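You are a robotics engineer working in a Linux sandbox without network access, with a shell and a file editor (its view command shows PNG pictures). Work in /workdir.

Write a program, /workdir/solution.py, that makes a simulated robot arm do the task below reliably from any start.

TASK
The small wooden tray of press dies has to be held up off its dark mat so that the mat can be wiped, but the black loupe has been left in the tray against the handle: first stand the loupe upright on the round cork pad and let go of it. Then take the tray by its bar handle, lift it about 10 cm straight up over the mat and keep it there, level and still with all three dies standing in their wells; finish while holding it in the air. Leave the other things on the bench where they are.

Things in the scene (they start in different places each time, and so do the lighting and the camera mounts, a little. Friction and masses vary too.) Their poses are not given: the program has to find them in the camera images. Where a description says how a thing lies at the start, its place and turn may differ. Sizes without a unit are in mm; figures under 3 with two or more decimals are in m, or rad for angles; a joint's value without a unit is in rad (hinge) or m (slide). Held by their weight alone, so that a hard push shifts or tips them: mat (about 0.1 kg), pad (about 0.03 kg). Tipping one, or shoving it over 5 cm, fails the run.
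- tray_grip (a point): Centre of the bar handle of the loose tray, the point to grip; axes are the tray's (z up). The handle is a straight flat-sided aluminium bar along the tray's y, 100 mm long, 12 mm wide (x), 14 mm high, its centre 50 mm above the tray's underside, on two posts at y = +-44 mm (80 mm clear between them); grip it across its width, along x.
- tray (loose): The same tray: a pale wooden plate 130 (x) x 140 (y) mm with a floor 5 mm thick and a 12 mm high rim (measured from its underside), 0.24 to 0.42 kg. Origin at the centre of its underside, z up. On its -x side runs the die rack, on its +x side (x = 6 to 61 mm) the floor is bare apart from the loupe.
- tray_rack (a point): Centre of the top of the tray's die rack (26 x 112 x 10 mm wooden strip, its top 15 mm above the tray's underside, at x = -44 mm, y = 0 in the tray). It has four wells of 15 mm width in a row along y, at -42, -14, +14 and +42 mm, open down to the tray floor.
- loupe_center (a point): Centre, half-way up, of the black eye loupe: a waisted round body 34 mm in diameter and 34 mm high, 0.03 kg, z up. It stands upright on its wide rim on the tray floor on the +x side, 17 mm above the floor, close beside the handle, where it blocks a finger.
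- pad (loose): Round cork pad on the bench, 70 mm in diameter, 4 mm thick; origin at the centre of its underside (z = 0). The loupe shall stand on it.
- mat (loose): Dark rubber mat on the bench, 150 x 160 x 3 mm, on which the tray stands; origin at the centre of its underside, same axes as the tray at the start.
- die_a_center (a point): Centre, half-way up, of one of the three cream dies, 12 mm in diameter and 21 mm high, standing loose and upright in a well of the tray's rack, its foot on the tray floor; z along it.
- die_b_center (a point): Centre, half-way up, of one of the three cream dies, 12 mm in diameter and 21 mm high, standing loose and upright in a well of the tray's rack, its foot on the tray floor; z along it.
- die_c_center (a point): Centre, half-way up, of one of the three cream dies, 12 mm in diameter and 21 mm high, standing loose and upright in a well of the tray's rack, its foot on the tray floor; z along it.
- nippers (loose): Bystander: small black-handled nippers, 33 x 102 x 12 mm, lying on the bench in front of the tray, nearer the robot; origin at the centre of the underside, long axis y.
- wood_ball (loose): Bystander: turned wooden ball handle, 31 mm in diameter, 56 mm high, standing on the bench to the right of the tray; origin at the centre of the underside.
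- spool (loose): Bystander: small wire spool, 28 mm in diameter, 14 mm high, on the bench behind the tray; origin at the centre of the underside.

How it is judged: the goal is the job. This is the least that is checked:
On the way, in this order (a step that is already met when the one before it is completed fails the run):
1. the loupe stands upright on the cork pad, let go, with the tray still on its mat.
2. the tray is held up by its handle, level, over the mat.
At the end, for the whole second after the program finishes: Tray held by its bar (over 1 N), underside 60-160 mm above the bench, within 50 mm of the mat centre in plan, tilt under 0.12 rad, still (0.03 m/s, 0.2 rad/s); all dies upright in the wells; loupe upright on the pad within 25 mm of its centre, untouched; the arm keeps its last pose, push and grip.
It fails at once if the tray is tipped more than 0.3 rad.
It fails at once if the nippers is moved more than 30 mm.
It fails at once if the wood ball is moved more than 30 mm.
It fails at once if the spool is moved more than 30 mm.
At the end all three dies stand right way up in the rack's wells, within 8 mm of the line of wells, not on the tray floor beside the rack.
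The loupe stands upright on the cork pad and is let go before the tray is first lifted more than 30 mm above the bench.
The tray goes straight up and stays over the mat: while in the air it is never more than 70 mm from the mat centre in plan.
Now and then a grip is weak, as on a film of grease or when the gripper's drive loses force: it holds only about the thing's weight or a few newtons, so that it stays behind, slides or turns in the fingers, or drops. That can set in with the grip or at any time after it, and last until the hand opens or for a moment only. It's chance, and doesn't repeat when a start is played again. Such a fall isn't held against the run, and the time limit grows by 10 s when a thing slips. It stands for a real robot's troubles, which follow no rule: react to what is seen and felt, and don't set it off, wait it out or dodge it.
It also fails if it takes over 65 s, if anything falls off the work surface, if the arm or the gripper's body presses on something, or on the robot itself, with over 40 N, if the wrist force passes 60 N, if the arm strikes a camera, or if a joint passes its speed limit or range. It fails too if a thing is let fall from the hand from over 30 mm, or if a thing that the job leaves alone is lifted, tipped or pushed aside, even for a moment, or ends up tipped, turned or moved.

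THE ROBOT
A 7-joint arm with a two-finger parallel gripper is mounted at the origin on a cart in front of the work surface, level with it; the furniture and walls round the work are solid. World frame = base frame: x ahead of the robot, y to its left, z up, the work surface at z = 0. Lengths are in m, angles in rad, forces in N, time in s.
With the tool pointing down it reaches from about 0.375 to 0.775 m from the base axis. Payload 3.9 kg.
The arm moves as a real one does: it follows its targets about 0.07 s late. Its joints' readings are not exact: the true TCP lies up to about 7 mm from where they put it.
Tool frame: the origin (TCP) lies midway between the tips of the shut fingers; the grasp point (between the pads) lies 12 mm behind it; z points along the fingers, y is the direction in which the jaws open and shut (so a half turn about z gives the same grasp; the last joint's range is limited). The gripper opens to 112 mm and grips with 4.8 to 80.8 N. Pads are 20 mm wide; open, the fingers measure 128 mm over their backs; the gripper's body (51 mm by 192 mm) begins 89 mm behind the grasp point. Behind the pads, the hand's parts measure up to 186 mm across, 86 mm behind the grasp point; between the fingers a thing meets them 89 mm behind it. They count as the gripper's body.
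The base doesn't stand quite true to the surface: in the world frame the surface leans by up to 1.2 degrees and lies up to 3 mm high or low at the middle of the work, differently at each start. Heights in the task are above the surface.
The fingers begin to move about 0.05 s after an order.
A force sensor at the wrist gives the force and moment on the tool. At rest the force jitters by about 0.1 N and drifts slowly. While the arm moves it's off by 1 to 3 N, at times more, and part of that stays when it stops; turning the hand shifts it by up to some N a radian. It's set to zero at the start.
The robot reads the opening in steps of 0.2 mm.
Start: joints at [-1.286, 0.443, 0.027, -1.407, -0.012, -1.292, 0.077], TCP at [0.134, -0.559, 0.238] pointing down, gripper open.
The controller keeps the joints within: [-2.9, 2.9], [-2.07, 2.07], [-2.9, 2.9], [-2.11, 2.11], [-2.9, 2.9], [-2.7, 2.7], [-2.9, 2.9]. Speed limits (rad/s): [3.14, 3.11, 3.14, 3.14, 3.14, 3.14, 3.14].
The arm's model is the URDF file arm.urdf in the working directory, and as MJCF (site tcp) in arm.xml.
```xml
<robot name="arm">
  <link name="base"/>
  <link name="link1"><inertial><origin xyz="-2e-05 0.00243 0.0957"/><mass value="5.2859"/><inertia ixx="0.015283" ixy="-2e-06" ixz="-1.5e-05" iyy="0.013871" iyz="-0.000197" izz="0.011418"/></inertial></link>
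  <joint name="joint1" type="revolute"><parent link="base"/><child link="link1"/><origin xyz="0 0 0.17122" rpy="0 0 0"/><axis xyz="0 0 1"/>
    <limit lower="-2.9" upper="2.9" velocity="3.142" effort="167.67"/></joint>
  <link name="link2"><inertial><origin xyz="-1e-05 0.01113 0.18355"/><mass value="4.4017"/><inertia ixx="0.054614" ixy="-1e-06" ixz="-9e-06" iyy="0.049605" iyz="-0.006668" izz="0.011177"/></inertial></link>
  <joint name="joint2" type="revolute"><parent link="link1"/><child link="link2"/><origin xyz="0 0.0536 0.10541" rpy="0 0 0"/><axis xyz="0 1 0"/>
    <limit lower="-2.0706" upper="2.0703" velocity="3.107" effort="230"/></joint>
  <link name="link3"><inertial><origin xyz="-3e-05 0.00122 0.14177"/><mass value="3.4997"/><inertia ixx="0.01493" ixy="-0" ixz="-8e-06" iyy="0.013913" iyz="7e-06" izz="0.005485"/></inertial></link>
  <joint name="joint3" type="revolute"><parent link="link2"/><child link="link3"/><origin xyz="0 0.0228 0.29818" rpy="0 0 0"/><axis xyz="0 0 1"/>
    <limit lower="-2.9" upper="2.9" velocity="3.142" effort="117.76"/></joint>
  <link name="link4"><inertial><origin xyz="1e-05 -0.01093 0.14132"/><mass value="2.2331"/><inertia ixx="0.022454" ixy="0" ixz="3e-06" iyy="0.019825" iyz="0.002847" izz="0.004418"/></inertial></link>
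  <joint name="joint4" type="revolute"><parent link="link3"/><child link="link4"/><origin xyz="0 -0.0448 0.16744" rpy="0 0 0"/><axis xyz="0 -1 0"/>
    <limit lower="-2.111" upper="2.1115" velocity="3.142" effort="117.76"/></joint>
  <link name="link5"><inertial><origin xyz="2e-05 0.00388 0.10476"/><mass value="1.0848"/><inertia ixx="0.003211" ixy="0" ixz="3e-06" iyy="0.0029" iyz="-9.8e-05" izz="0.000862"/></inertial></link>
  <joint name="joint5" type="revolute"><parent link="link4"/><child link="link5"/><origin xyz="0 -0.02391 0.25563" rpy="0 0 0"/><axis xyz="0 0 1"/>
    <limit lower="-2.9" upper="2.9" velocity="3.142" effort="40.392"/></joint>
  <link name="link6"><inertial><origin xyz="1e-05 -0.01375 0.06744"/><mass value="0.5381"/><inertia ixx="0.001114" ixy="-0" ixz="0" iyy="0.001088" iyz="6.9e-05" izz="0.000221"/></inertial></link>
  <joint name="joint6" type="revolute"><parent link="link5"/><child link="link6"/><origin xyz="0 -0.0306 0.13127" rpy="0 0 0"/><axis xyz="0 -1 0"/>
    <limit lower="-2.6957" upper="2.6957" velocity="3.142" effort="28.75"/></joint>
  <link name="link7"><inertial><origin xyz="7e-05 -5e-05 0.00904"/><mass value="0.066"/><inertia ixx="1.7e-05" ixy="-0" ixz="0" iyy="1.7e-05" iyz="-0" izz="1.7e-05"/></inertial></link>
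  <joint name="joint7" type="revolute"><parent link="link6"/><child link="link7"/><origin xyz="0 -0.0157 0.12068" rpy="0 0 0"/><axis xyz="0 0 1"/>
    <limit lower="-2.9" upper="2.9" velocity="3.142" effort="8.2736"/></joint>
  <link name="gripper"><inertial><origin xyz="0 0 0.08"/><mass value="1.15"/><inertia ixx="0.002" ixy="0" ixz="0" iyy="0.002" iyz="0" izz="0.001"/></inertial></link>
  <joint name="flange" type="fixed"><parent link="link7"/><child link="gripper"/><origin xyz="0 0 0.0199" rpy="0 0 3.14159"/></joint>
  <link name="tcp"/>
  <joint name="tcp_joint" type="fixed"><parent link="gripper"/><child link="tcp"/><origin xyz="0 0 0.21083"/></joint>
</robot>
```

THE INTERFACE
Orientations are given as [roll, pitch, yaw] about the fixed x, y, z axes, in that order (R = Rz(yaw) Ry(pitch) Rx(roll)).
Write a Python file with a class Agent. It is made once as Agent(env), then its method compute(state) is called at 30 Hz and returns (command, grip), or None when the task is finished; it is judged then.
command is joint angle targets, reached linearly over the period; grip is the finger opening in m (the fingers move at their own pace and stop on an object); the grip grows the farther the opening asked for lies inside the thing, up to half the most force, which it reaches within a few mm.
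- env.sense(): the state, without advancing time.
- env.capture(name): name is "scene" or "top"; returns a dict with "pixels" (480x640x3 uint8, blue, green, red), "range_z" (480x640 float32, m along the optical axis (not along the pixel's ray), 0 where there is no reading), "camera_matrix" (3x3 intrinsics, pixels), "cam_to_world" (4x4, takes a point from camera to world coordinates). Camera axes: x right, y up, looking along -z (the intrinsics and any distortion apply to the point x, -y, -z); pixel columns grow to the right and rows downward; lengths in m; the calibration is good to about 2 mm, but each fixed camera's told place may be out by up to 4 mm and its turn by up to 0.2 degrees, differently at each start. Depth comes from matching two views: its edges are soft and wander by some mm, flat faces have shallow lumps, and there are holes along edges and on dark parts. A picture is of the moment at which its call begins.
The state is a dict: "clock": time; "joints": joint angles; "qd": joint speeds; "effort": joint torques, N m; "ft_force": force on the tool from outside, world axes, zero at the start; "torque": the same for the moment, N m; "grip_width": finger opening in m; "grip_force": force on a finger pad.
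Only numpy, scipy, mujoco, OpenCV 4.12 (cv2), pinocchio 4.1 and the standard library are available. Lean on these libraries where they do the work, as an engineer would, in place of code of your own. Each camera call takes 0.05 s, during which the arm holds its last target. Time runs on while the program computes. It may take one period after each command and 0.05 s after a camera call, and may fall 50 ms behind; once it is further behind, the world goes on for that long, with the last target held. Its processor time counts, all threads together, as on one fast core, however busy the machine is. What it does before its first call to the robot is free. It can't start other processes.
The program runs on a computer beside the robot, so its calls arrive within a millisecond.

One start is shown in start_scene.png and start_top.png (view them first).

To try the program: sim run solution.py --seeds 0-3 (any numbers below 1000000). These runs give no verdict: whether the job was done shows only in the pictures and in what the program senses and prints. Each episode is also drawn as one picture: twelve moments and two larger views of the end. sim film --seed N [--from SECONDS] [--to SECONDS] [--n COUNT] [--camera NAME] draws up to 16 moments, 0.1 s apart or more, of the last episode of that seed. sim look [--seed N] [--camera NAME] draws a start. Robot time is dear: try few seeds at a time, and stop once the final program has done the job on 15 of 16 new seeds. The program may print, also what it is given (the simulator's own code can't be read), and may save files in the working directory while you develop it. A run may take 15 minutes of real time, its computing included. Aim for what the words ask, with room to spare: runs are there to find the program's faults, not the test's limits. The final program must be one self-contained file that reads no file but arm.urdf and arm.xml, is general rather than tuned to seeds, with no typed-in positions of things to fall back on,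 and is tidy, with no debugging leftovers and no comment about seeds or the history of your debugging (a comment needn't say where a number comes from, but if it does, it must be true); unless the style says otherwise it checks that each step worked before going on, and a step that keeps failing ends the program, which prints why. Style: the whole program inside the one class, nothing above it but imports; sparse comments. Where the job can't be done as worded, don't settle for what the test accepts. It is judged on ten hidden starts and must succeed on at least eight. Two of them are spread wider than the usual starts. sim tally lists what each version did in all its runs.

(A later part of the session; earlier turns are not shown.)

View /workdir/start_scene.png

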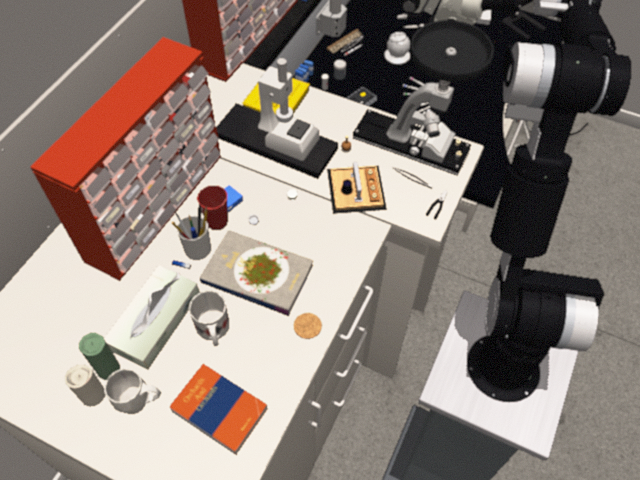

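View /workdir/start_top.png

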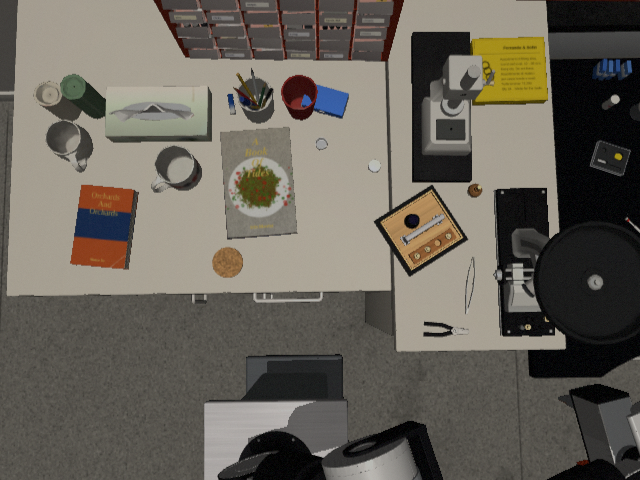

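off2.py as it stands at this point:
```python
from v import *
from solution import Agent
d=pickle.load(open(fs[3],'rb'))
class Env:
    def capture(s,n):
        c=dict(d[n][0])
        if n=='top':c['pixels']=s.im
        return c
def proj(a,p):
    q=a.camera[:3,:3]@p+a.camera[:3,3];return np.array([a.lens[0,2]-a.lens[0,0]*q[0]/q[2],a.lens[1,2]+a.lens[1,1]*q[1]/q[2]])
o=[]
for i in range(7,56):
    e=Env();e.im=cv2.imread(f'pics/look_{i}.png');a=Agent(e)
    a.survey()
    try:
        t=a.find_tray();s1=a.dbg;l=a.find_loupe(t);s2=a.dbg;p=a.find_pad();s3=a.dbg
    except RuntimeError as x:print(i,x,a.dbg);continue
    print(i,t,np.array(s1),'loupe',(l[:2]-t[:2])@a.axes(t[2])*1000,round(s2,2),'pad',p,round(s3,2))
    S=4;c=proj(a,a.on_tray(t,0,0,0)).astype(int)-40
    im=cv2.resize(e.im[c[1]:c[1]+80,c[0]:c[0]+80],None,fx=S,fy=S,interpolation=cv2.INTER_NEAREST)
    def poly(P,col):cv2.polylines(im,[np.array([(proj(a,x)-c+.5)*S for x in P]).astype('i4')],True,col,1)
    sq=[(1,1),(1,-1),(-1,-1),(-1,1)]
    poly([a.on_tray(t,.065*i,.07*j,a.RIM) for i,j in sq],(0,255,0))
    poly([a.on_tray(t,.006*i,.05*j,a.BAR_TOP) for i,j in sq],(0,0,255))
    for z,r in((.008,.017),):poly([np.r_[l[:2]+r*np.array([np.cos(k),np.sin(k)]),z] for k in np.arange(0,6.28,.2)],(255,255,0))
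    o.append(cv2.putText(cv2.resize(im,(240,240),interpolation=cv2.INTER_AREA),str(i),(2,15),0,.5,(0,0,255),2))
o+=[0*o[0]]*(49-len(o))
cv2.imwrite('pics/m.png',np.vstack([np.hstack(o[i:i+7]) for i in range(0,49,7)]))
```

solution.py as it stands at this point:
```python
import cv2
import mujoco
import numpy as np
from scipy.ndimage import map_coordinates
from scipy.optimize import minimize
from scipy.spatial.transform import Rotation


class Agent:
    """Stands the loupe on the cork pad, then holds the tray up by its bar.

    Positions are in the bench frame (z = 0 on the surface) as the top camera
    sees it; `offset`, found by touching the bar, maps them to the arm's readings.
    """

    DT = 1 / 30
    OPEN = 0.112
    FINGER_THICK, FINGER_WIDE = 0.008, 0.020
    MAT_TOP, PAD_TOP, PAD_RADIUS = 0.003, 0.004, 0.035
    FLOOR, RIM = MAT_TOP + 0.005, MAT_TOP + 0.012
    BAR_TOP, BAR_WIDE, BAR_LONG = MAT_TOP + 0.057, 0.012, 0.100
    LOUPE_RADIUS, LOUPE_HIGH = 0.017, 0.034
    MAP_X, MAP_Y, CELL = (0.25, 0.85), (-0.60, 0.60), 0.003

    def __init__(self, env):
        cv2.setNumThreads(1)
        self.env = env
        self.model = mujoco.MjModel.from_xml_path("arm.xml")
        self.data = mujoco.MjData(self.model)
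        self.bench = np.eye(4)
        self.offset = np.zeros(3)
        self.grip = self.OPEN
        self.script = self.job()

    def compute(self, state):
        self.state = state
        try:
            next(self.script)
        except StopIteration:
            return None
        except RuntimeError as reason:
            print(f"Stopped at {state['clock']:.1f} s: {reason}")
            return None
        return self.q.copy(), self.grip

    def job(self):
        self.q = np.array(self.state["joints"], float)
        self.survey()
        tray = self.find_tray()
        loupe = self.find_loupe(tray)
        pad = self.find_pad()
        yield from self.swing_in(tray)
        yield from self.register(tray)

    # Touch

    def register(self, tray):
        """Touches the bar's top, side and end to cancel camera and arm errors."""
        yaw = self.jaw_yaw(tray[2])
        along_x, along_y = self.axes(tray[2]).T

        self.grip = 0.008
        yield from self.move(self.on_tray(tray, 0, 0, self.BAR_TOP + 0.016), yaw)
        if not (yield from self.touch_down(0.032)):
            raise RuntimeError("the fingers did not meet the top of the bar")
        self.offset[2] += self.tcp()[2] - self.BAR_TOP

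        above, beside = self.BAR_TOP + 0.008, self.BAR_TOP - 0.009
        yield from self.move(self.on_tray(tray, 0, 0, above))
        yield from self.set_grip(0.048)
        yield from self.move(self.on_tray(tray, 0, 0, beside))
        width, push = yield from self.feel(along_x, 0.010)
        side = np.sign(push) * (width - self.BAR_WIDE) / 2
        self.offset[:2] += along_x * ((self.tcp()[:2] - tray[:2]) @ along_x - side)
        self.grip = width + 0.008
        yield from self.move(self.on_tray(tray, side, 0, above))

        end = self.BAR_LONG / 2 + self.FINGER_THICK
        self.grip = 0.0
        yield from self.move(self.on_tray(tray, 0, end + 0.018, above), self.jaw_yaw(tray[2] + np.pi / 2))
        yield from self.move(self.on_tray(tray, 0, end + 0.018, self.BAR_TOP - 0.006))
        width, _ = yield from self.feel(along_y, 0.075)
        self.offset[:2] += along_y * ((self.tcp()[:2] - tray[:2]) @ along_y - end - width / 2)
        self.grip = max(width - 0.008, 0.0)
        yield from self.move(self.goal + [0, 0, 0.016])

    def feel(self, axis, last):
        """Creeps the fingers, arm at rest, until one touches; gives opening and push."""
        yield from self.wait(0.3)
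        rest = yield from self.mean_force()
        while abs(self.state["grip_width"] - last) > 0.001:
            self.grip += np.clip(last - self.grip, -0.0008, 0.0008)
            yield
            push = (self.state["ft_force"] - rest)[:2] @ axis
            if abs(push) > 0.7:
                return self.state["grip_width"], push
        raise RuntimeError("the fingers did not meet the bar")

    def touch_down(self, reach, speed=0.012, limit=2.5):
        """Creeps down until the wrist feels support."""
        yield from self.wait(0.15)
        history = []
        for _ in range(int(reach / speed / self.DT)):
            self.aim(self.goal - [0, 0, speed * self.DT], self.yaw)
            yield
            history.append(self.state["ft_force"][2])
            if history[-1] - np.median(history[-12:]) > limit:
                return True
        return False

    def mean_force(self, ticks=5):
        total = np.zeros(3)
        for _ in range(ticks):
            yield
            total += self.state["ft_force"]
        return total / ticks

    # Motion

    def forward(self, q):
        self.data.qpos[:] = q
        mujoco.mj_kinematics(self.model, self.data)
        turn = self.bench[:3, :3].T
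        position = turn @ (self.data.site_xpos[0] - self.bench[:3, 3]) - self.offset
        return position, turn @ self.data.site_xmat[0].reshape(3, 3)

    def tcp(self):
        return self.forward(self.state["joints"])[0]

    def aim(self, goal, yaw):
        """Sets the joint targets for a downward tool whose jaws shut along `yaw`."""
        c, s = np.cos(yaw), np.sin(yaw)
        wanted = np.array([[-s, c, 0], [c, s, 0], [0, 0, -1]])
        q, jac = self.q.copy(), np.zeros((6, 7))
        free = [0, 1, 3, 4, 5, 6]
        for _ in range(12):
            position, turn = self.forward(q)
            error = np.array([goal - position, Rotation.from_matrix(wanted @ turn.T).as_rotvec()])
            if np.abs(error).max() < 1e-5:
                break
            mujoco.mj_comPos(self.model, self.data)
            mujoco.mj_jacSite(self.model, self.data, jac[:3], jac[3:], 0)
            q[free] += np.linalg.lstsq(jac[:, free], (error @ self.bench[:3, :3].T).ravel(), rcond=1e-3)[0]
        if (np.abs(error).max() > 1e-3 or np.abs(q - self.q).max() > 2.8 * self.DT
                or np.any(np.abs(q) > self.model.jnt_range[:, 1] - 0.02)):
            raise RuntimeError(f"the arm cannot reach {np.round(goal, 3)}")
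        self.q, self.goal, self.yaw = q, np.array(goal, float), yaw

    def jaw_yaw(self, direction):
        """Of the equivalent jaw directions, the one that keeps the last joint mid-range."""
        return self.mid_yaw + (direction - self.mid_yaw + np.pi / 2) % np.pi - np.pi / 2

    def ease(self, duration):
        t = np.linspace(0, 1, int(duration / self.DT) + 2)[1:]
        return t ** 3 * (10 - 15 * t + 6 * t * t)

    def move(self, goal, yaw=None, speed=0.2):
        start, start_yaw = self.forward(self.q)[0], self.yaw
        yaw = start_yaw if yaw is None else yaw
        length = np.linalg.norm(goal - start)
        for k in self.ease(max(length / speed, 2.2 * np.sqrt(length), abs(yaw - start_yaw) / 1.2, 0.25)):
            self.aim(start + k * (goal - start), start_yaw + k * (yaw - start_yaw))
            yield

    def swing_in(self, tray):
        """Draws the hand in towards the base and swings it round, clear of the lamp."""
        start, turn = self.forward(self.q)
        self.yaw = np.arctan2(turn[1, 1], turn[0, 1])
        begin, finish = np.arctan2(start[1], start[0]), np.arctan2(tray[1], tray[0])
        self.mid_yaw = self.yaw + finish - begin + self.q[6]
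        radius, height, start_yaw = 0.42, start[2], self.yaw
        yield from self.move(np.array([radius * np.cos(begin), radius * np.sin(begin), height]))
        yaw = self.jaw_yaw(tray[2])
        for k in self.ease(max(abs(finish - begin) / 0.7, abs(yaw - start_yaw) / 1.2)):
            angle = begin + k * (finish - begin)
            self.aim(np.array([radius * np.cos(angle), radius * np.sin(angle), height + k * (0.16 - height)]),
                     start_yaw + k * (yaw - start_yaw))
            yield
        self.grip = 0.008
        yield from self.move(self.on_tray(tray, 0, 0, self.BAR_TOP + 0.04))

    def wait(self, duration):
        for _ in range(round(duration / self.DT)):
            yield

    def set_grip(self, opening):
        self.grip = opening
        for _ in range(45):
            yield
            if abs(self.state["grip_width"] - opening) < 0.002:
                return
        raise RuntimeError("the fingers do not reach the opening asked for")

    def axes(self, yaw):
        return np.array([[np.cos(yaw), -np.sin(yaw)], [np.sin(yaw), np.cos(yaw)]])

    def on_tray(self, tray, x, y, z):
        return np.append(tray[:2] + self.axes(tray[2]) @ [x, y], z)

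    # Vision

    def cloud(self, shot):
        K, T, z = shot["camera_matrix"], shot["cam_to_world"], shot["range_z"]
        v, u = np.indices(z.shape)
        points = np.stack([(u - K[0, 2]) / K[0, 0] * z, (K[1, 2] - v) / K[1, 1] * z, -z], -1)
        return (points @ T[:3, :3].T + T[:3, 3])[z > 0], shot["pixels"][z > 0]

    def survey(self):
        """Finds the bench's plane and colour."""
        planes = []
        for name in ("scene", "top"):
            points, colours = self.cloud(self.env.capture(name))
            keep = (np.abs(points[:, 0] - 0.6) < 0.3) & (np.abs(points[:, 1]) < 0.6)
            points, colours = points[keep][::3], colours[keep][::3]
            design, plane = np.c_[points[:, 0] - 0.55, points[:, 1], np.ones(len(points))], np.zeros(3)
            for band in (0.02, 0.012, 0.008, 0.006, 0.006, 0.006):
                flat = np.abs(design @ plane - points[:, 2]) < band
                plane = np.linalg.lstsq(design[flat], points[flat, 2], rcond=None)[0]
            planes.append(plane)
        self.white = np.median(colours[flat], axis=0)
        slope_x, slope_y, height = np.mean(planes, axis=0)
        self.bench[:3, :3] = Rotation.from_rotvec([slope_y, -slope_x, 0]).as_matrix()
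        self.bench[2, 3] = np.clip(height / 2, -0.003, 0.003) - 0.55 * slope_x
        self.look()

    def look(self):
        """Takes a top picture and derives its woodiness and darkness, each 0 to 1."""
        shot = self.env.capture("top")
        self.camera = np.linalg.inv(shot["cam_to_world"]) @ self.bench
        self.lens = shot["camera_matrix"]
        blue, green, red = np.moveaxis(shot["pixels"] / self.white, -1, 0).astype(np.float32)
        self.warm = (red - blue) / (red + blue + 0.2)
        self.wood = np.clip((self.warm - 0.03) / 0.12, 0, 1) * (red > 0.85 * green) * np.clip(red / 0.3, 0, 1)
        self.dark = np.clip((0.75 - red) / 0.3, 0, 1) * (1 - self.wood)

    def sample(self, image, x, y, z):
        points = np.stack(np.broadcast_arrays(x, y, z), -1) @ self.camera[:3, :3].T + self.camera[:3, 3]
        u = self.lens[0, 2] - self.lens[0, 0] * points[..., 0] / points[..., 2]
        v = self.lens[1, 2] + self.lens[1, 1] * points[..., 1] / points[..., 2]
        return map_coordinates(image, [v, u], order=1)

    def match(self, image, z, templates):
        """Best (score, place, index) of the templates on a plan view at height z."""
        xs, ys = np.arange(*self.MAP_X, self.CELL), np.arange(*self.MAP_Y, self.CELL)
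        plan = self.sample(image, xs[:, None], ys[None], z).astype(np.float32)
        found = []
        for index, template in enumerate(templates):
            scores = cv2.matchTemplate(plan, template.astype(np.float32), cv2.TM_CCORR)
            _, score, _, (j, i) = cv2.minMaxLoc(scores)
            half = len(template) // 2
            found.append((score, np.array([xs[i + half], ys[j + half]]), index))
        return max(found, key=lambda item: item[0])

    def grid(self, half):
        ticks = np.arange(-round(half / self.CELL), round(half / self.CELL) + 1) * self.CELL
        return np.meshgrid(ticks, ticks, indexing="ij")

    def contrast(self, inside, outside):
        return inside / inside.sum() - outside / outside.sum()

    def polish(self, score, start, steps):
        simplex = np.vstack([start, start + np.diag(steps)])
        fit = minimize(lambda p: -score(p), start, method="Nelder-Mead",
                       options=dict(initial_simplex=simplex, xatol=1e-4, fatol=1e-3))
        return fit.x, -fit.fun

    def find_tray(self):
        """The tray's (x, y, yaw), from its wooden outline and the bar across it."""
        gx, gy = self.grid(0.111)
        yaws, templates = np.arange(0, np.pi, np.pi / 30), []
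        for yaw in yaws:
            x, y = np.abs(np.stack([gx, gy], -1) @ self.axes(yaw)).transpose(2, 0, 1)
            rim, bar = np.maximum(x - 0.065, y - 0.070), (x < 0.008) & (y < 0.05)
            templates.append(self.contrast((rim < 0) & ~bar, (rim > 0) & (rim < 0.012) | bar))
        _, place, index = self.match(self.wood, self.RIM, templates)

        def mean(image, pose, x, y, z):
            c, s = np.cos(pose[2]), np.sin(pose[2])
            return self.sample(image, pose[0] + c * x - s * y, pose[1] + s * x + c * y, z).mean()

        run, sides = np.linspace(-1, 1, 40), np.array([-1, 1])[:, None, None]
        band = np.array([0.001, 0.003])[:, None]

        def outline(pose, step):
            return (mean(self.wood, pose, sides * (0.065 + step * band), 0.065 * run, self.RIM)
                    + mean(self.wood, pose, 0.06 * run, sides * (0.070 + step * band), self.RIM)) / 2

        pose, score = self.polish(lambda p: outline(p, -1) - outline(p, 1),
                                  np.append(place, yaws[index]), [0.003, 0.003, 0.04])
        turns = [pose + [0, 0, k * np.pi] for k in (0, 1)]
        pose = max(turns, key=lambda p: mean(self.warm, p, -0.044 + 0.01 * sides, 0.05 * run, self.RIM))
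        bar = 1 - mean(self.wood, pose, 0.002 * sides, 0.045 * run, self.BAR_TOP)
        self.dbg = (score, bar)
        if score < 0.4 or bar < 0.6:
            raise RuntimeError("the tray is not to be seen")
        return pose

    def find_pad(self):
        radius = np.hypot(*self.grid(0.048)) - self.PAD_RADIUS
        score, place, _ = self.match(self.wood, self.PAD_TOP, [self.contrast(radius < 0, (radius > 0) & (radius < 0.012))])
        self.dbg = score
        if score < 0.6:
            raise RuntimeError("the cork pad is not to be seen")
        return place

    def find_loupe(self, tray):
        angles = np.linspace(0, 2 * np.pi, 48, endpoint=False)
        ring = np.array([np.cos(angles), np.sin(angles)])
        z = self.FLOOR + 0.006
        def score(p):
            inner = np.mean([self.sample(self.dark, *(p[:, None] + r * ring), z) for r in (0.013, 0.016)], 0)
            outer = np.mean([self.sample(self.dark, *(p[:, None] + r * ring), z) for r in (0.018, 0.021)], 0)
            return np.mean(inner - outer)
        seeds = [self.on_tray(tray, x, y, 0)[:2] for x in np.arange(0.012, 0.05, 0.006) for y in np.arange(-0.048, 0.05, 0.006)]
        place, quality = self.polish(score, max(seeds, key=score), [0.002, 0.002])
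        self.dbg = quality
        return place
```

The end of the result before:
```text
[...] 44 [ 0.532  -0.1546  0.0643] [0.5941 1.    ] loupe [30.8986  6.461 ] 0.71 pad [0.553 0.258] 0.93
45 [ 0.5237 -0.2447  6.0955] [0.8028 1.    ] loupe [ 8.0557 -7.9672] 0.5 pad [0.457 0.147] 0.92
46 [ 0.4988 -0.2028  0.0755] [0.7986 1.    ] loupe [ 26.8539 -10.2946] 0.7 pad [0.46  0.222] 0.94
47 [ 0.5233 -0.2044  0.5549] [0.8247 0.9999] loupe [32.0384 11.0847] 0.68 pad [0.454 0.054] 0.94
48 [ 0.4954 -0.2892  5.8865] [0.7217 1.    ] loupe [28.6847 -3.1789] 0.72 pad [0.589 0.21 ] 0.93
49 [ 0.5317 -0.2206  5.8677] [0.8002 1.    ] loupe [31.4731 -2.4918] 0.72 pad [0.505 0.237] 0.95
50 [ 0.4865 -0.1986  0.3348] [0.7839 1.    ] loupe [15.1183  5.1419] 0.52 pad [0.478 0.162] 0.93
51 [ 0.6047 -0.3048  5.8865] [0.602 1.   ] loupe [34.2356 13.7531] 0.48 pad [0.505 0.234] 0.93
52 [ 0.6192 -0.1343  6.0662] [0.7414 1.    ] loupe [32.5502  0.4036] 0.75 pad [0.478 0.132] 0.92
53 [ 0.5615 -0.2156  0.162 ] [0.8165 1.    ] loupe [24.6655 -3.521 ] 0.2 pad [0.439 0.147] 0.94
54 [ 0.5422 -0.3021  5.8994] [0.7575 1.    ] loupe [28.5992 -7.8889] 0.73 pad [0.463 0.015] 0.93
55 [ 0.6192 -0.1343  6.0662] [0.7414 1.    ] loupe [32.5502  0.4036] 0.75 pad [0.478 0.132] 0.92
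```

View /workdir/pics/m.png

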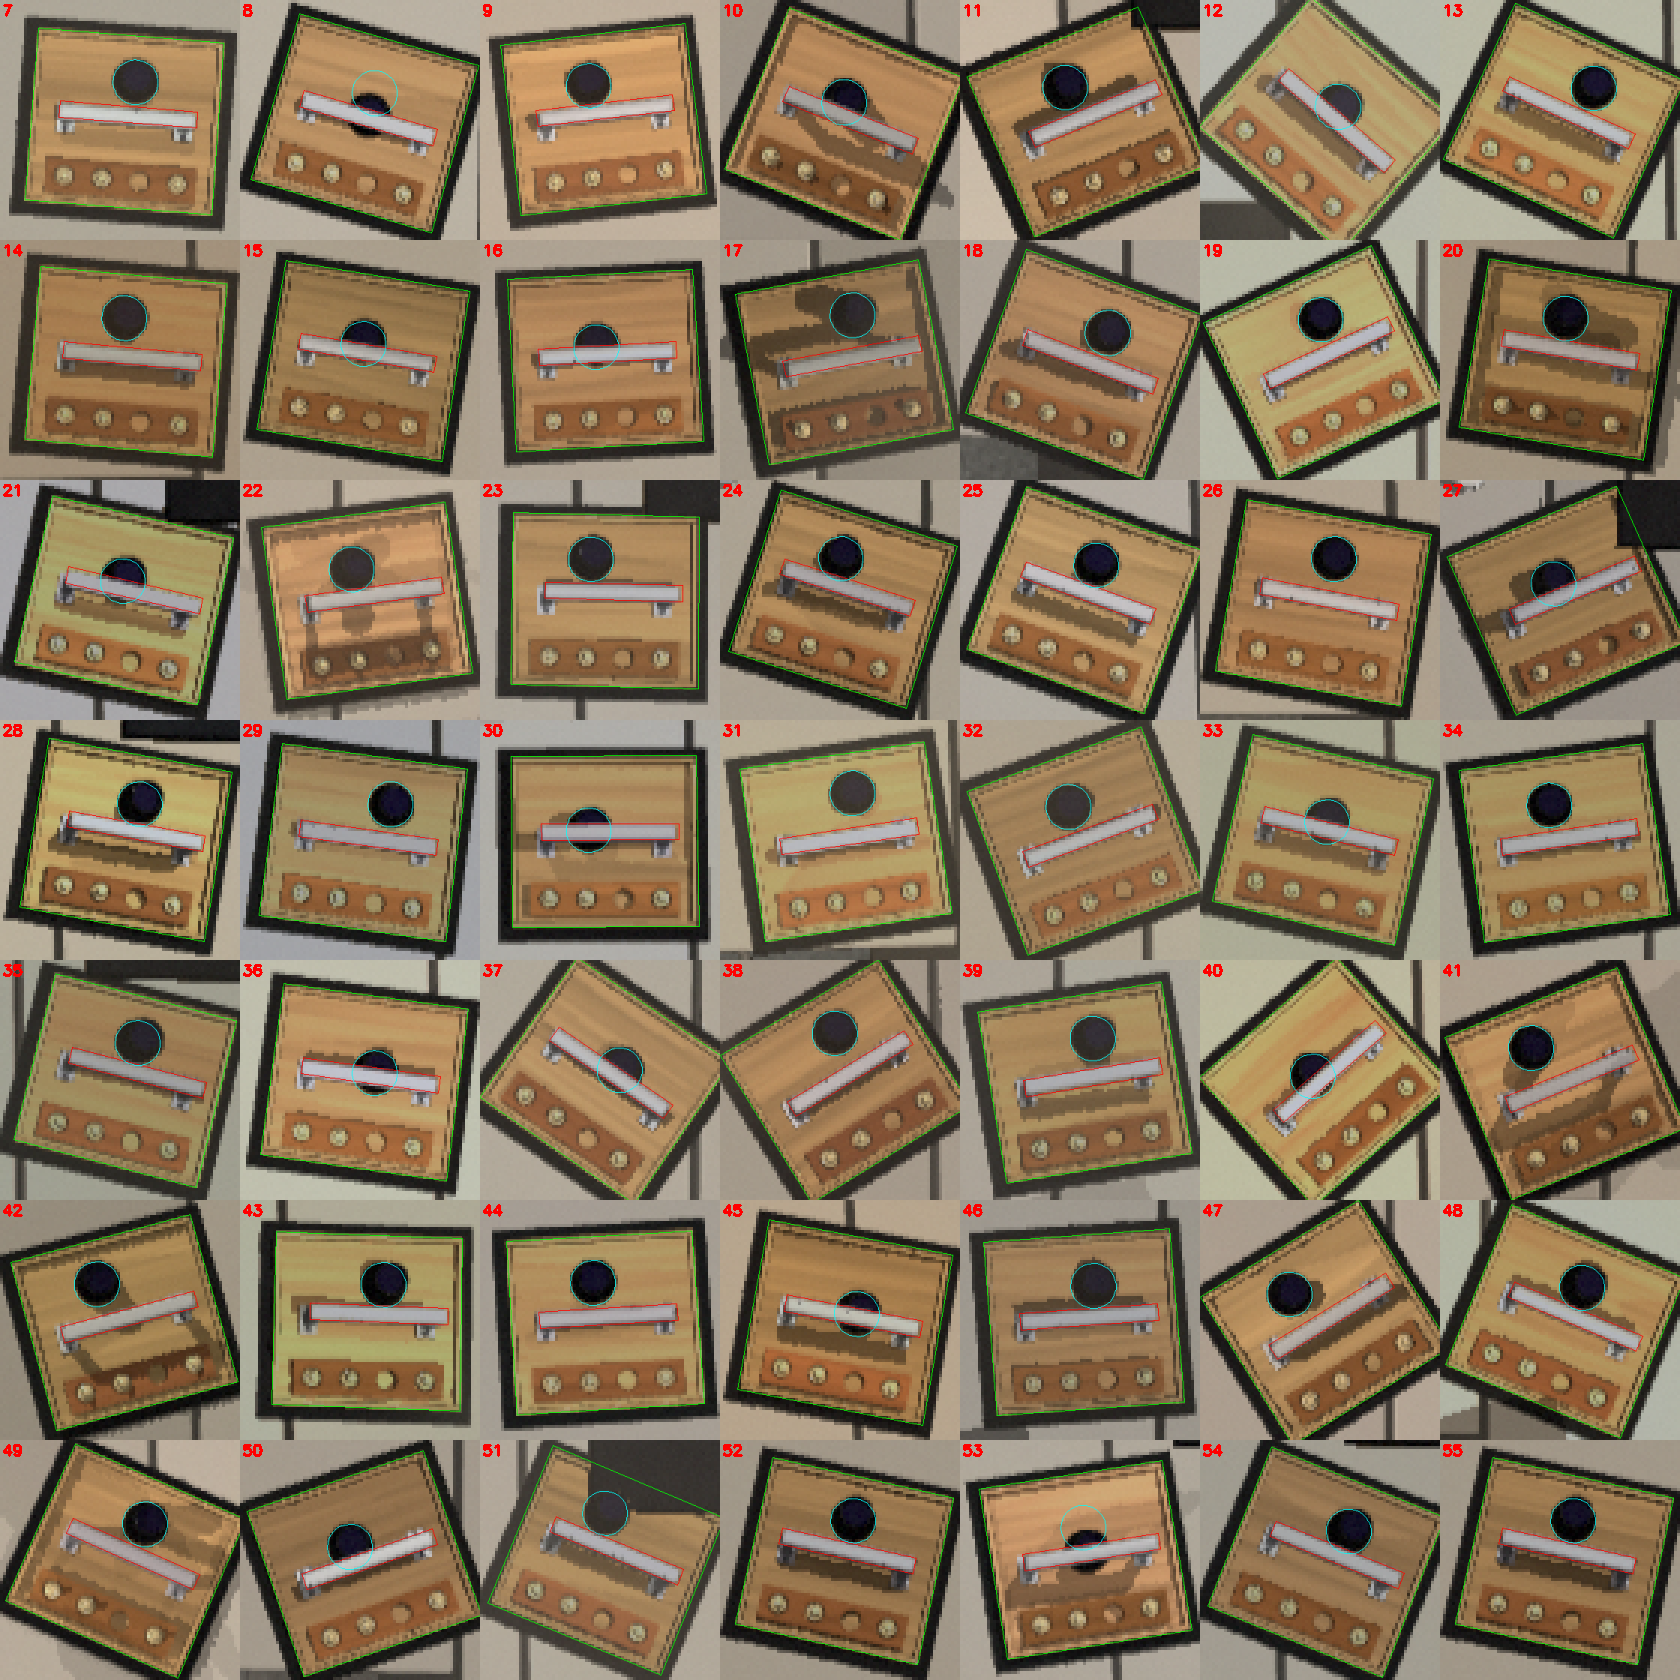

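```bash
cd /workdir; cat > solution.py <<'E'
import cv2
import mujoco
import numpy as np
from scipy import ndimage
from scipy.optimize import minimize
from scipy.spatial.transform import Rotation


class Agent:
    """Stands the loupe on the cork pad, then holds the tray up by its bar.

    Positions are in the bench frame (z = 0 on the surface) as the top camera
    sees it; `offset`, found by touching the bar, maps them to the arm's readings.
    """

    DT = 1 / 30
    FINGER_THICK, FINGER_WIDE = 0.008, 0.020
    MAT_TOP, PAD_TOP, PAD_RADIUS = 0.003, 0.004, 0.035
    FLOOR, RIM = MAT_TOP + 0.005, MAT_TOP + 0.012
    BAR_TOP, BAR_WIDE, BAR_LONG = MAT_TOP + 0.057, 0.012, 0.100
    LOUPE_RADIUS, LOUPE_HIGH, LOUPE_GRIP = 0.017, 0.034, 0.005
    LIFT = 0.10
    SWING_RADIUS, SWING_HEIGHT, VIEW_BEARING = 0.42, 0.18, -0.85
    CELL = 0.003
    XS, YS = np.arange(0.25, 0.85, CELL), np.arange(-0.6, 0.6, CELL)

    def __init__(self, env):
        cv2.setNumThreads(1)
        self.env = env
        self.model = mujoco.MjModel.from_xml_path("arm.xml")
        self.data = mujoco.MjData(self.model)
        self.bench = np.eye(4)
        self.offset = np.zeros(3)
        self.script = self.job()

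    def compute(self, state):
        self.state = state
        try:
            next(self.script)
        except StopIteration:
            return None
        except RuntimeError as reason:
            print(f"Stopped at {state['clock']:.1f} s: {reason}")
            return None
        return self.q.copy(), self.grip

    # The job

    def job(self):
        self.q, self.grip = np.array(self.state["joints"], float), self.state["grip_width"]
        self.survey()
        tray, pad = self.find_tray(), self.find_pad()
        loupe = self.find_loupe(tray)
        print("tray", tray, "loupe", self.in_tray(tray, loupe), "pad", pad)
        yield from self.leave_start(tray)
        yield from self.register(tray)

        for _ in range(4):
            yield from self.transfer_loupe(tray, loupe, pad)
            yield from self.stand_back()
            tray = self.find_tray()
            loupe = self.find_loupe(tray)
            print("tray", tray, "loupe-pad", loupe[:2] - pad)
            if np.linalg.norm(loupe[:2] - pad) < 0.018:
                break
        else:
            raise RuntimeError("the loupe could not be stood on the pad")

        for _ in range(4):
            if (yield from self.lift_tray(tray)):
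                return
            yield from self.stand_back()
            tray = self.find_tray()
        raise RuntimeError("the tray keeps slipping from the fingers")

    def transfer_loupe(self, tray, loupe, pad):
        yaw = self.jaw_yaw(tray[2] + np.pi / 2)
        if self.in_tray(tray, loupe)[0] < 0.022:
            loupe = yield from self.draw_out(tray, loupe, yaw)
        else:
            self.grip = 0.052
            yield from self.move(np.append(loupe[:2], self.BAR_TOP + 0.012), yaw)
            yield from self.settle()
        yield from self.move(loupe + [0, 0, self.LOUPE_GRIP], yaw, speed=0.06)
        yield from self.settle()
        width = yield from self.close()
        print("loupe width", width, self.state["grip_force"])
        if width < 0.018:
            return
        clear = self.on_tray(tray, max(self.in_tray(tray, loupe)[0], 0.032), self.in_tray(tray, loupe)[1], 0)
        yield from self.move(np.append(clear[:2], self.goal[2] + 0.003))
        yield from self.move(np.append(clear[:2], self.BAR_TOP + 0.017), speed=0.07)
        yield from self.move(np.append(pad, self.goal[2]), self.jaw_yaw(np.pi / 2))
        yield from self.move(np.append(pad, self.PAD_TOP + self.LOUPE_GRIP + 0.012), speed=0.08)
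        ok = yield from self.touch_down(0.024)
        print("down", ok, self.tcp(), self.state["grip_width"])
        yield from self.set_grip(0.052)

    def draw_out(self, tray, loupe, yaw):
        """Slides the loupe out from under the bar with the hand leaning away from it."""
        x, y = self.in_tray(tray, loupe)
        lean, z = 0.2, self.FLOOR + self.LOUPE_GRIP + 0.001
        reach = max(x, 0.014)
        tilt = lean * np.append(self.axes(tray[2])[:, 1], 0)
        self.grip = 0.052
        yield from self.move(self.on_tray(tray, 0.032, y, self.BAR_TOP + 0.012), yaw, tilt)
        yield from self.move(self.on_tray(tray, reach + 0.008, y, z), yaw, tilt, speed=0.07)
        yield from self.move(self.on_tray(tray, reach, y, z), yaw, tilt, speed=0.015)
        yield from self.settle()
        width = yield from self.close()
        print("draw width", width, self.state["grip_force"])
        yield from self.move(self.on_tray(tray, reach + 0.032 - x, y, z + 0.001), yaw, tilt, speed=0.025)
        yield from self.settle()
        print("draw width", self.state["grip_width"], self.state["grip_force"])
        yield from self.set_grip(0.052)
        return self.on_tray(tray, 0.032, y, self.FLOOR)

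    def lift_tray(self, tray):
        yaw = self.jaw_yaw(tray[2])
        self.grip = 0.036
        yield from self.swing(np.arctan2(tray[1], tray[0]), yaw)
        yield from self.move(np.append(tray[:2], self.BAR_TOP + 0.012))
        yield from self.move(np.append(tray[:2], self.BAR_TOP - 0.021), speed=0.06)
        yield from self.settle()
        width = yield from self.close()
        print("bar width", width, self.state["grip_force"])
        yield from self.move(self.goal + [0, 0, self.LIFT], speed=0.05)
        yield from self.wait(1.0)
        return True

    # Touch

    def register(self, tray):
        """Touches the bar's top, side and end to cancel camera and arm errors."""
        along_x, along_y = self.axes(tray[2]).T
        self.grip = 0.008
        yield from self.move(self.on_tray(tray, 0, 0, self.BAR_TOP + 0.016))
        if not (yield from self.touch_down(0.032)):
            raise RuntimeError("the fingers did not meet the top of the bar")
        self.offset[2] += self.tcp()[2] - self.BAR_TOP

        above, beside = self.BAR_TOP + 0.010, self.BAR_TOP - 0.008
        yield from self.move(self.on_tray(tray, 0, 0, above))
        yield from self.set_grip(0.048)
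        yield from self.move(self.on_tray(tray, 0, 0, beside), speed=0.04)
        width, push = yield from self.feel(along_x, 0.010)
        side = np.sign(push) * (width - self.BAR_WIDE) / 2
        self.offset[:2] += along_x * ((self.tcp()[:2] - tray[:2]) @ along_x - side)
        yield from self.set_grip(width + 0.012)
        yield from self.move(self.on_tray(tray, side, 0, above), speed=0.04)

        end = self.BAR_LONG / 2 + self.FINGER_THICK
        self.grip = 0.0
        yield from self.move(self.on_tray(tray, 0, end + 0.020, above), self.jaw_yaw(tray[2] + np.pi / 2))
        yield from self.move(self.on_tray(tray, 0, end + 0.020, beside), speed=0.04)
        width, _ = yield from self.feel(along_y, 0.080)
        self.offset[:2] += along_y * ((self.tcp()[:2] - tray[:2]) @ along_y - end - width / 2)
        self.grip = 0.0
        yield from self.move(np.append(self.tcp()[:2], above), speed=0.04)

    def feel(self, axis, last):
        """Creeps the fingers, arm at rest, until one touches; gives opening and push."""
        yield from self.settle()
        rest = yield from self.mean_force()
        for _ in range(120):
            self.grip += np.clip(last - self.grip, -0.0008, 0.0008)
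            yield
            push = (self.state["ft_force"] - rest)[:2] @ axis
            if abs(push) > 0.7:
                return self.state["grip_width"], push
        raise RuntimeError("the fingers did not meet the bar")

    def touch_down(self, reach, speed=0.012, limit=2.5):
        """Creeps down until the wrist feels support."""
        yield from self.wait(0.15)
        history = []
        for _ in range(int(reach / speed / self.DT)):
            self.aim(self.goal - [0, 0, speed * self.DT], self.yaw, self.tilt)
            yield
            history.append(self.state["ft_force"][2])
            if history[-1] - np.median(history[-12:]) > limit:
                return True
        return False

    def mean_force(self, ticks=5):
        total = np.zeros(3)
        for _ in range(ticks):
            yield
            total += self.state["ft_force"]
        return total / ticks

    def set_grip(self, opening):
        self.grip = opening
        for _ in range(45):
            yield
            if abs(self.state["grip_width"] - opening) < 0.003:
                return
        raise RuntimeError("the fingers do not reach the opening asked for")

    def close(self):
        """Shuts the fingers gently and gives the opening at which they stop."""
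        while self.grip > max(self.state["grip_width"] - 0.012, 0.0):
            self.grip = max(self.grip - 0.0015, 0.0)
            yield
        yield from self.wait(0.2)
        return self.state["grip_width"]

    # Motion

    def forward(self, q):
        self.data.qpos[:] = q
        mujoco.mj_kinematics(self.model, self.data)
        turn = self.bench[:3, :3].T
        position = turn @ (self.data.site_xpos[0] - self.bench[:3, 3]) - self.offset
        return position, turn @ self.data.site_xmat[0].reshape(3, 3)

    def tcp(self):
        return self.forward(self.state["joints"])[0]

    def aim(self, goal, yaw, tilt):
        """Sets the joint targets: tool down, jaws along `yaw`, then turned by the vector `tilt`."""
        c, s = np.cos(yaw), np.sin(yaw)
        wanted = Rotation.from_rotvec(tilt).as_matrix() @ [[-s, c, 0], [c, s, 0], [0, 0, -1]]
        q, jac = self.q.copy(), np.zeros((6, 7))
        free = [0, 1, 3, 4, 5, 6]
        for _ in range(12):
            position, turn = self.forward(q)
            error = np.array([goal - position, Rotation.from_matrix(wanted @ turn.T).as_rotvec()])
            if np.abs(error).max() < 1e-5:
                break
            mujoco.mj_comPos(self.model, self.data)
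            mujoco.mj_jacSite(self.model, self.data, jac[:3], jac[3:], 0)
            q[free] += np.linalg.lstsq(jac[:, free], (error @ self.bench[:3, :3].T).ravel(), rcond=1e-3)[0]
        if (np.abs(error).max() > 1e-3 or np.abs(q - self.q).max() > 2.6 * self.DT
                or np.any(np.abs(q) > self.model.jnt_range[:, 1] - 0.02)):
            raise RuntimeError(f"the arm cannot reach {np.round(goal, 3)}")
        self.q, self.goal, self.yaw, self.tilt = q, np.array(goal, float), yaw, tilt

    def jaw_yaw(self, direction):
        """Of the equivalent jaw directions, the one that keeps the last joint mid-range."""
        return self.mid_yaw + (direction - self.mid_yaw + np.pi / 2) % np.pi - np.pi / 2

    def ease(self, duration):
        t = np.linspace(0, 1, int(duration / self.DT) + 2)[1:]
        return t ** 3 * (10 - 15 * t + 6 * t * t)

    def move(self, goal, yaw=None, tilt=np.zeros(3), speed=0.2):
        start, start_yaw, start_tilt = self.forward(self.q)[0], self.yaw, self.tilt
        yaw = start_yaw if yaw is None else yaw
        length = np.linalg.norm(goal - start)
        duration = max(length / speed, 2.4 * np.sqrt(length), abs(yaw - start_yaw) / 1.1,
                       np.linalg.norm(tilt - start_tilt) / 0.2, 0.25)
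        for k in self.ease(duration):
            self.aim(start + k * (goal - start), start_yaw + k * (yaw - start_yaw),
                     start_tilt + k * (tilt - start_tilt))
            yield

    def settle(self):
        for _ in range(30):
            yield
            if np.linalg.norm(self.tcp() - self.goal) < 0.0009:
                return

    def swing(self, bearing, yaw):
        """Swings the hand round the base, drawn in and high, to the given bearing."""
        radius, begin = np.hypot(*self.goal[:2]), np.arctan2(self.goal[1], self.goal[0])
        height, start_yaw = self.goal[2], self.yaw
        for k in self.ease(max(abs(bearing - begin) / 0.65, abs(yaw - start_yaw) / 1.1,
                               abs(radius - self.SWING_RADIUS) / 0.15, 0.8)):
            r, angle = radius + k * (self.SWING_RADIUS - radius), begin + k * (bearing - begin)
            self.aim(np.array([r * np.cos(angle), r * np.sin(angle), height + k * (self.SWING_HEIGHT - height)]),
                     start_yaw + k * (yaw - start_yaw), self.tilt)
            yield

    def leave_start(self, tray):
        """Draws the hand in before swinging it round, to pass inside the lamp."""
        start, turn = self.forward(self.q)
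        self.yaw = np.arctan2(turn[1, 1], turn[0, 1])
        self.tilt = np.cross([0, 0, -1], turn[:, 2])
        bearing = np.arctan2(tray[1], tray[0])
        self.mid_yaw = self.yaw + self.q[6] + bearing - np.arctan2(start[1], start[0])
        yield from self.move(np.append(start[:2] * self.SWING_RADIUS / np.hypot(*start[:2]), start[2]))
        yield from self.swing(bearing, self.jaw_yaw(tray[2]))

    def stand_back(self):
        """Takes the open hand up and out of the top camera's view of the work, and looks."""
        yield from self.set_grip(max(self.grip, 0.036))
        yield from self.move(np.append(self.goal[:2], 0.11), speed=0.12)
        yield from self.swing(self.VIEW_BEARING, self.yaw)
        yield from self.wait(0.1)
        self.look()

    def wait(self, duration):
        for _ in range(round(duration / self.DT)):
            yield

    def axes(self, yaw):
        return np.array([[np.cos(yaw), -np.sin(yaw)], [np.sin(yaw), np.cos(yaw)]])

    def on_tray(self, tray, x, y, z):
        return np.append(tray[:2] + self.axes(tray[2]) @ [x, y], z)

    def in_tray(self, tray, point):
        return (point[..., :2] - tray[:2]) @ self.axes(tray[2])

    # Vision

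    def cloud(self, shot):
        K, T, z = shot["camera_matrix"], shot["cam_to_world"], shot["range_z"]
        v, u = np.indices(z.shape)
        points = np.stack([(u - K[0, 2]) / K[0, 0] * z, (K[1, 2] - v) / K[1, 1] * z, -z], -1)
        return (points @ T[:3, :3].T + T[:3, 3])[z > 0], shot["pixels"][z > 0]

    def survey(self):
        """Finds the bench's plane and colour."""
        planes = []
        for name in ("scene", "top"):
            points, colours = self.cloud(self.env.capture(name))
            keep = (np.abs(points[:, 0] - 0.6) < 0.3) & (np.abs(points[:, 1]) < 0.6)
            points, colours = points[keep][::3], colours[keep][::3]
            design, plane = np.c_[points[:, 0] - 0.55, points[:, 1], np.ones(len(points))], np.zeros(3)
            for band in (0.02, 0.012, 0.008, 0.006, 0.006, 0.006):
                flat = np.abs(design @ plane - points[:, 2]) < band
                plane = np.linalg.lstsq(design[flat], points[flat, 2], rcond=None)[0]
            planes.append(plane)
        self.white = np.median(colours[flat], axis=0)
        slope_x, slope_y, height = np.mean(planes, axis=0)
        self.bench[:3, :3] = Rotation.from_rotvec([slope_y, -slope_x, 0]).as_matrix()
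        self.bench[2, 3] = np.clip(height / 2, -0.003, 0.003) - 0.55 * slope_x
        self.look()
        self.dark_at_start = ndimage.maximum_filter(self.dark, 3)

    def look(self):
        """Takes a top picture and derives its woodiness and darkness, each 0 to 1."""
        shot = self.env.capture("top")
        self.camera = np.linalg.inv(shot["cam_to_world"]) @ self.bench
        self.lens = shot["camera_matrix"]
        blue, green, red = np.moveaxis(shot["pixels"] / self.white, -1, 0).astype(np.float32)
        self.warm = (red - blue) / (red + blue + 0.2)
        self.wood = np.clip((self.warm - 0.03) / 0.12, 0, 1) * (red > 0.85 * green) * np.clip(red / 0.3, 0, 1)
        self.dark = np.clip((0.75 - red) / 0.3, 0, 1) * (1 - self.wood)

    def sample(self, image, x, y, z):
        points = np.stack(np.broadcast_arrays(x, y, z), -1) @ self.camera[:3, :3].T + self.camera[:3, 3]
        u = self.lens[0, 2] - self.lens[0, 0] * points[..., 0] / points[..., 2]
        v = self.lens[1, 2] + self.lens[1, 1] * points[..., 1] / points[..., 2]
        return ndimage.map_coordinates(image, [v, u], order=1)

    def plan(self, image, z):
        return self.sample(image, self.XS[:, None], self.YS[None], z).astype(np.float32)

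    def match(self, plan, templates):
        """Best (score, place, index) of the templates on a plan view."""
        found = []
        for index, template in enumerate(templates):
            scores = cv2.matchTemplate(plan, template.astype(np.float32), cv2.TM_CCORR)
            _, score, _, (j, i) = cv2.minMaxLoc(scores)
            half = len(template) // 2
            found.append((score, np.array([self.XS[i + half], self.YS[j + half]]), index))
        return max(found, key=lambda item: item[0])

    def grid(self, half):
        ticks = np.arange(-round(half / self.CELL), round(half / self.CELL) + 1) * self.CELL
        return np.meshgrid(ticks, ticks, indexing="ij")

    def contrast(self, inside, outside):
        return inside / inside.sum() - outside / outside.sum()

    def disc(self, radius, border):
        beyond = np.hypot(*self.grid(radius + border)) - radius
        return self.contrast(beyond < 0, (beyond > 0) & (beyond < border))

    def polish(self, score, start, steps):
        simplex = np.vstack([start, start + np.diag(steps)])
        fit = minimize(lambda p: -score(p), start, method="Nelder-Mead",
                       options=dict(initial_simplex=simplex, xatol=1e-4, fatol=1e-3))
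        return fit.x, -fit.fun

    def find_tray(self):
        """The tray's (x, y, yaw), from its wooden outline and the bar across it."""
        grid = np.stack(self.grid(0.111), -1)
        yaws, templates = np.arange(0, np.pi, np.pi / 20), []
        for yaw in yaws:
            x, y = np.abs(grid @ self.axes(yaw)).transpose(2, 0, 1)
            rim, bar = np.maximum(x - 0.065, y - 0.070), (x < 0.008) & (y < 0.05)
            templates.append(self.contrast((rim < 0) & ~bar, (rim > 0) & (rim < 0.012) | bar))
        _, place, index = self.match(self.plan(self.wood, self.RIM), templates)

        def mean(image, pose, x, y, z):
            c, s = np.cos(pose[2]), np.sin(pose[2])
            return self.sample(image, pose[0] + c * x - s * y, pose[1] + s * x + c * y, z).mean()

        run, sides = np.linspace(-1, 1, 40), np.array([-1, 1])[:, None, None]
        band = np.array([0.001, 0.003])[:, None]

        def outline(pose, step):
            return (mean(self.wood, pose, sides * (0.065 + step * band), 0.065 * run, self.RIM)
                    + mean(self.wood, pose, 0.06 * run, sides * (0.070 + step * band), self.RIM)) / 2

        pose, score = self.polish(lambda p: outline(p, -1) - outline(p, 1),
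                                  np.append(place, yaws[index]), [0.003, 0.003, 0.04])
        turns = [pose + [0, 0, k * np.pi] for k in (0, -1)]
        pose = max(turns, key=lambda p: mean(self.warm, p, -0.044 + 0.01 * sides, 0.05 * run, self.RIM))
        if score < 0.3 or mean(self.wood, pose, 0.002 * sides, 0.045 * run, self.BAR_TOP) > 0.4:
            raise RuntimeError("the tray is not to be seen")
        return pose

    def find_pad(self):
        score, place, _ = self.match(self.plan(self.wood, self.PAD_TOP), [self.disc(self.PAD_RADIUS, 0.012)])
        if score < 0.5:
            raise RuntimeError("the cork pad is not to be seen")
        return place

    def find_loupe(self, tray):
        """The loupe's foot: a dark disc in the tray, or a new one elsewhere."""
        z = self.FLOOR + 0.006
        x, y = np.abs(self.in_tray(tray, np.stack(np.meshgrid(self.XS, self.YS, indexing="ij"), -1))).transpose(2, 0, 1)
        dark = self.plan(self.dark, z)
        new = np.clip(dark - self.plan(self.dark_at_start, z), 0, 1)
        score, place, _ = self.match(np.where((x < 0.062) & (y < 0.067), dark, new), [self.disc(self.LOUPE_RADIUS, 0.008)])
        angles = np.linspace(0, 2 * np.pi, 48, endpoint=False)
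        ring = np.array([np.cos(angles), np.sin(angles)])

        def edge(p):
            shades = [self.sample(self.dark, *(p[:, None] + r * ring), z).mean() for r in (0.013, 0.016, 0.018, 0.021)]
            return np.dot(shades, [0.5, 0.5, -0.5, -0.5])

        place, quality = self.polish(edge, place, [0.002, 0.002])
        self.dbg = (score, quality)
        if quality < 0.25:
            raise RuntimeError("the loupe is not to be seen")
        return np.append(place, self.FLOOR)
E
sed -i 's/s1=a.dbg;/s1=0;/; s/s3=a.dbg/s3=0/; s/round(s2,2)/np.array(s2)/' off2.py; python off2.py | cut -c1-110
```

```text
7 [ 0.5463 -0.1567 -0.0762] 0 loupe [31.0081 -6.3458] [0.8495 0.7145] pad [0.478 0.021] 0
8 [ 0.4979 -0.1502 -0.2807] 0 loupe [ 5.2197 -1.3311] [0.425  0.4615] pad [0.526 0.27 ] 0
9 [ 0.5907 -0.1218  0.1212] 0 loupe [27.6264  7.4794] [0.8074 0.6847] pad [0.451 0.114] 0
10 [ 0.4685 -0.2055 -0.3821] 0 loupe [15.1757  5.3874] [0.6126 0.4869] pad [0.556 0.216] 0
11 [ 0.5695 -0.2663  0.3935] 0 loupe [30.106   3.9593] [0.8312 0.734 ] pad [0.475 0.171] 0
12 [ 0.4623 -0.2919 -0.7143] 0 loupe [15.9983  0.7756] [0.5633 0.4529] pad [0.457 0.075] 0
13 [ 0.5609 -0.1767 -0.4289] 0 loupe [ 32.2482 -10.3608] [0.8466 0.6923] pad [0.565 0.186] 0
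14 [ 0.5038 -0.2048 -0.0889] 0 loupe [32.6795  3.6586] [0.7968 0.6716] pad [0.472 0.117] 0
15 [ 0.5627 -0.1537 -0.1665] 0 loupe [13.223   1.8776] [0.5381 0.4599] pad [0.454 0.099] 0
16 [ 0.5402 -0.1344  0.0592] 0 loupe [10.8777  5.688 ] [0.4974 0.4223] pad [0.463 0.093] 0
17 [ 0.5171 -0.2549  0.191 ] 0 loupe [ 33.54   -14.2749] [0.8338 0.7507] pad [0.466 0.036] 0
18 [ 0.4393 -0.2031 -0.3548] 0 loupe [28.1216 -9.0666] [0.8025 0.6441] pad [0.505 0.225] 0
19 [ 0.5938 -0.1791  0.4411] 0 loupe [ 30.8345 -12.1627] [0.8264 0.6829] pad [0.559 0.207] 0
20 [ 0.5937 -0.1802 -0.171 ] 0 loupe [31.3216  4.9163] [0.8488 0.709 ] pad [0.478 0.129] 0
21 [ 0.6025 -0.2831 -0.2276] 0 loupe [14.7831  3.6   ] [0.555  0.4361] pad [0.484 0.24 ] 0
22 [ 0.5183 -0.2565  0.142 ] 0 loupe [24.8798  6.4891] [0.8206 0.7325] pad [0.46  0.057] 0
23 [ 0.5816 -0.2632 -0.0191] 0 loupe [31.865  10.3553] [0.823  0.7027] pad [0.472 0.186] 0
24 [ 0.6485 -0.1715 -0.3077] 0 loupe [30.0988 10.8695] [0.8334 0.7002] pad [0.571 0.243] 0
25 [ 0.5452 -0.1455 -0.3445] 0 loupe [28.3363  0.5166] [0.8364 0.7381] pad [0.46  0.009] 0
26 [ 0.4692 -0.2027 -0.1833] 0 loupe [33.8208 -2.3859] [0.8328 0.6892] pad [0.439 0.144] 0
27 [ 0.6161 -0.2688  0.4059] 0 loupe [15.6704  2.8815] [0.6527 0.5028] pad [0.55 0.15] 0
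28 [ 0.5733 -0.2908 -0.1792] 0 loupe [29.3038 -6.313 ] [0.8509 0.7146] pad [0.496 0.108] 0
29 [ 0.4895 -0.1826 -0.1345] 0 loupe [ 31.5636 -16.9275] [0.8198 0.6607] pad [0.517 0.216] 0
30 [ 0.6054 -0.1974  0.0079] 0 loupe [ 8.5404 11.0318] [0.4524 0.4806] pad [ 0.442 -0.015] 0
31 [ 0.4991 -0.1659  0.1529] 0 loupe [ 35.1953 -11.4423] [0.8567 0.7455] pad [0.481 0.153] 0
32 [ 0.502  -0.1993  0.3583] 0 loupe [28.1293  1.8528] [0.7986 0.72  ] pad [0.472 0.189] 0
33 [ 0.584  -0.2121 -0.2386] 0 loupe [14.6301  0.1301] [0.5071 0.4775] pad [0.43  0.252] 0
34 [ 0.5184 -0.19    0.15  ] 0 loupe [29.8492  6.1987] [0.8415 0.6777] pad [0.52 0.24] 0
35 [ 0.557  -0.3394 -0.2542] 0 loupe [31.0195 -3.5053] [0.815  0.6812] pad [0.475 0.129] 0
36 [ 0.5328 -0.2085 -0.1364] 0 loupe [ 8.1071 -7.1299] [0.4938 0.4969] pad [0.553 0.228] 0
37 [ 0.5521 -0.202  -0.604 ] 0 loupe [13.0857 -4.9679] [0.4705 0.4577] pad [ 0.469 -0.009] 0
38 [ 0.5494 -0.182   0.5551] 0 loupe [ 34.753 -12.911] [0.8276 0.699 ] pad [0.433 0.141] 0
39 [ 0.5077 -0.264   0.1652] 0 loupe [ 31.8256 -12.9411] [0.8334 0.7176] pad [0.517 0.231] 0
40 [ 0.6101 -0.1774  0.7268] 0 loupe [9.3324 3.538 ] [0.5423 0.4531] pad [0.55  0.207] 0
41 [ 0.4935 -0.2327  0.3903] 0 loupe [33.8378 12.3904] [0.8584 0.725 ] pad [ 0.457 -0.033] 0
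42 [ 0.5098 -0.1918  0.2673] 0 loupe [33.0366 11.3534] [0.8116 0.6949] pad [ 0.439 -0.036] 0
43 [ 0.5518 -0.3252 -0.0327] 0 loupe [ 28.5549 -12.8104] [0.8772 0.7326] pad [0.466 0.06 ] 0
44 [ 0.5324 -0.1545  0.0656] 0 loupe [30.6145  6.3817] [0.8482 0.7096] pad [0.553 0.258] 0
45 [ 0.5237 -0.2447 -0.1877] 0 loupe [ 8.0132 -8.0459] [0.4611 0.5032] pad [0.457 0.147] 0
46 [ 0.4988 -0.2028  0.0757] 0 loupe [ 26.8035 -10.3442] [0.8001 0.7003] pad [0.46  0.222] 0
47 [ 0.5233 -0.2044  0.5549] 0 loupe [32.073  11.0716] [0.8302 0.6762] pad [0.454 0.054] 0
48 [ 0.4954 -0.2892 -0.3967] 0 loupe [28.6684 -3.1081] [0.849 0.718] pad [0.589 0.21 ] 0
49 [ 0.5317 -0.2206 -0.4154] 0 loupe [31.4813 -2.5114] [0.8517 0.7193] pad [0.505 0.237] 0
50 [ 0.4865 -0.1986  0.3348] 0 loupe [15.201   5.0934] [0.6815 0.5205] pad [0.478 0.162] 0
51 [ 0.6047 -0.3048 -0.3966] 0 loupe [34.2438 13.7457] [0.5567 0.4837] pad [0.505 0.234] 0
52 [ 0.6193 -0.1344 -0.2172] 0 loupe [32.5555  0.4123] [0.8608 0.7452] pad [0.478 0.132] 0
53 [ 0.5615 -0.2156  0.162 ] 0 loupe [ 5.7332 -2.8274] [0.4567 0.5146] pad [0.439 0.147] 0
54 [ 0.5422 -0.3021 -0.3837] 0 loupe [28.5573 -7.8142] [0.8325 0.7258] pad [0.463 0.015] 0
55 [ 0.6193 -0.1344 -0.2172] 0 loupe [32.5555  0.4123] [0.8608 0.7452] pad [0.478 0.132] 0
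```

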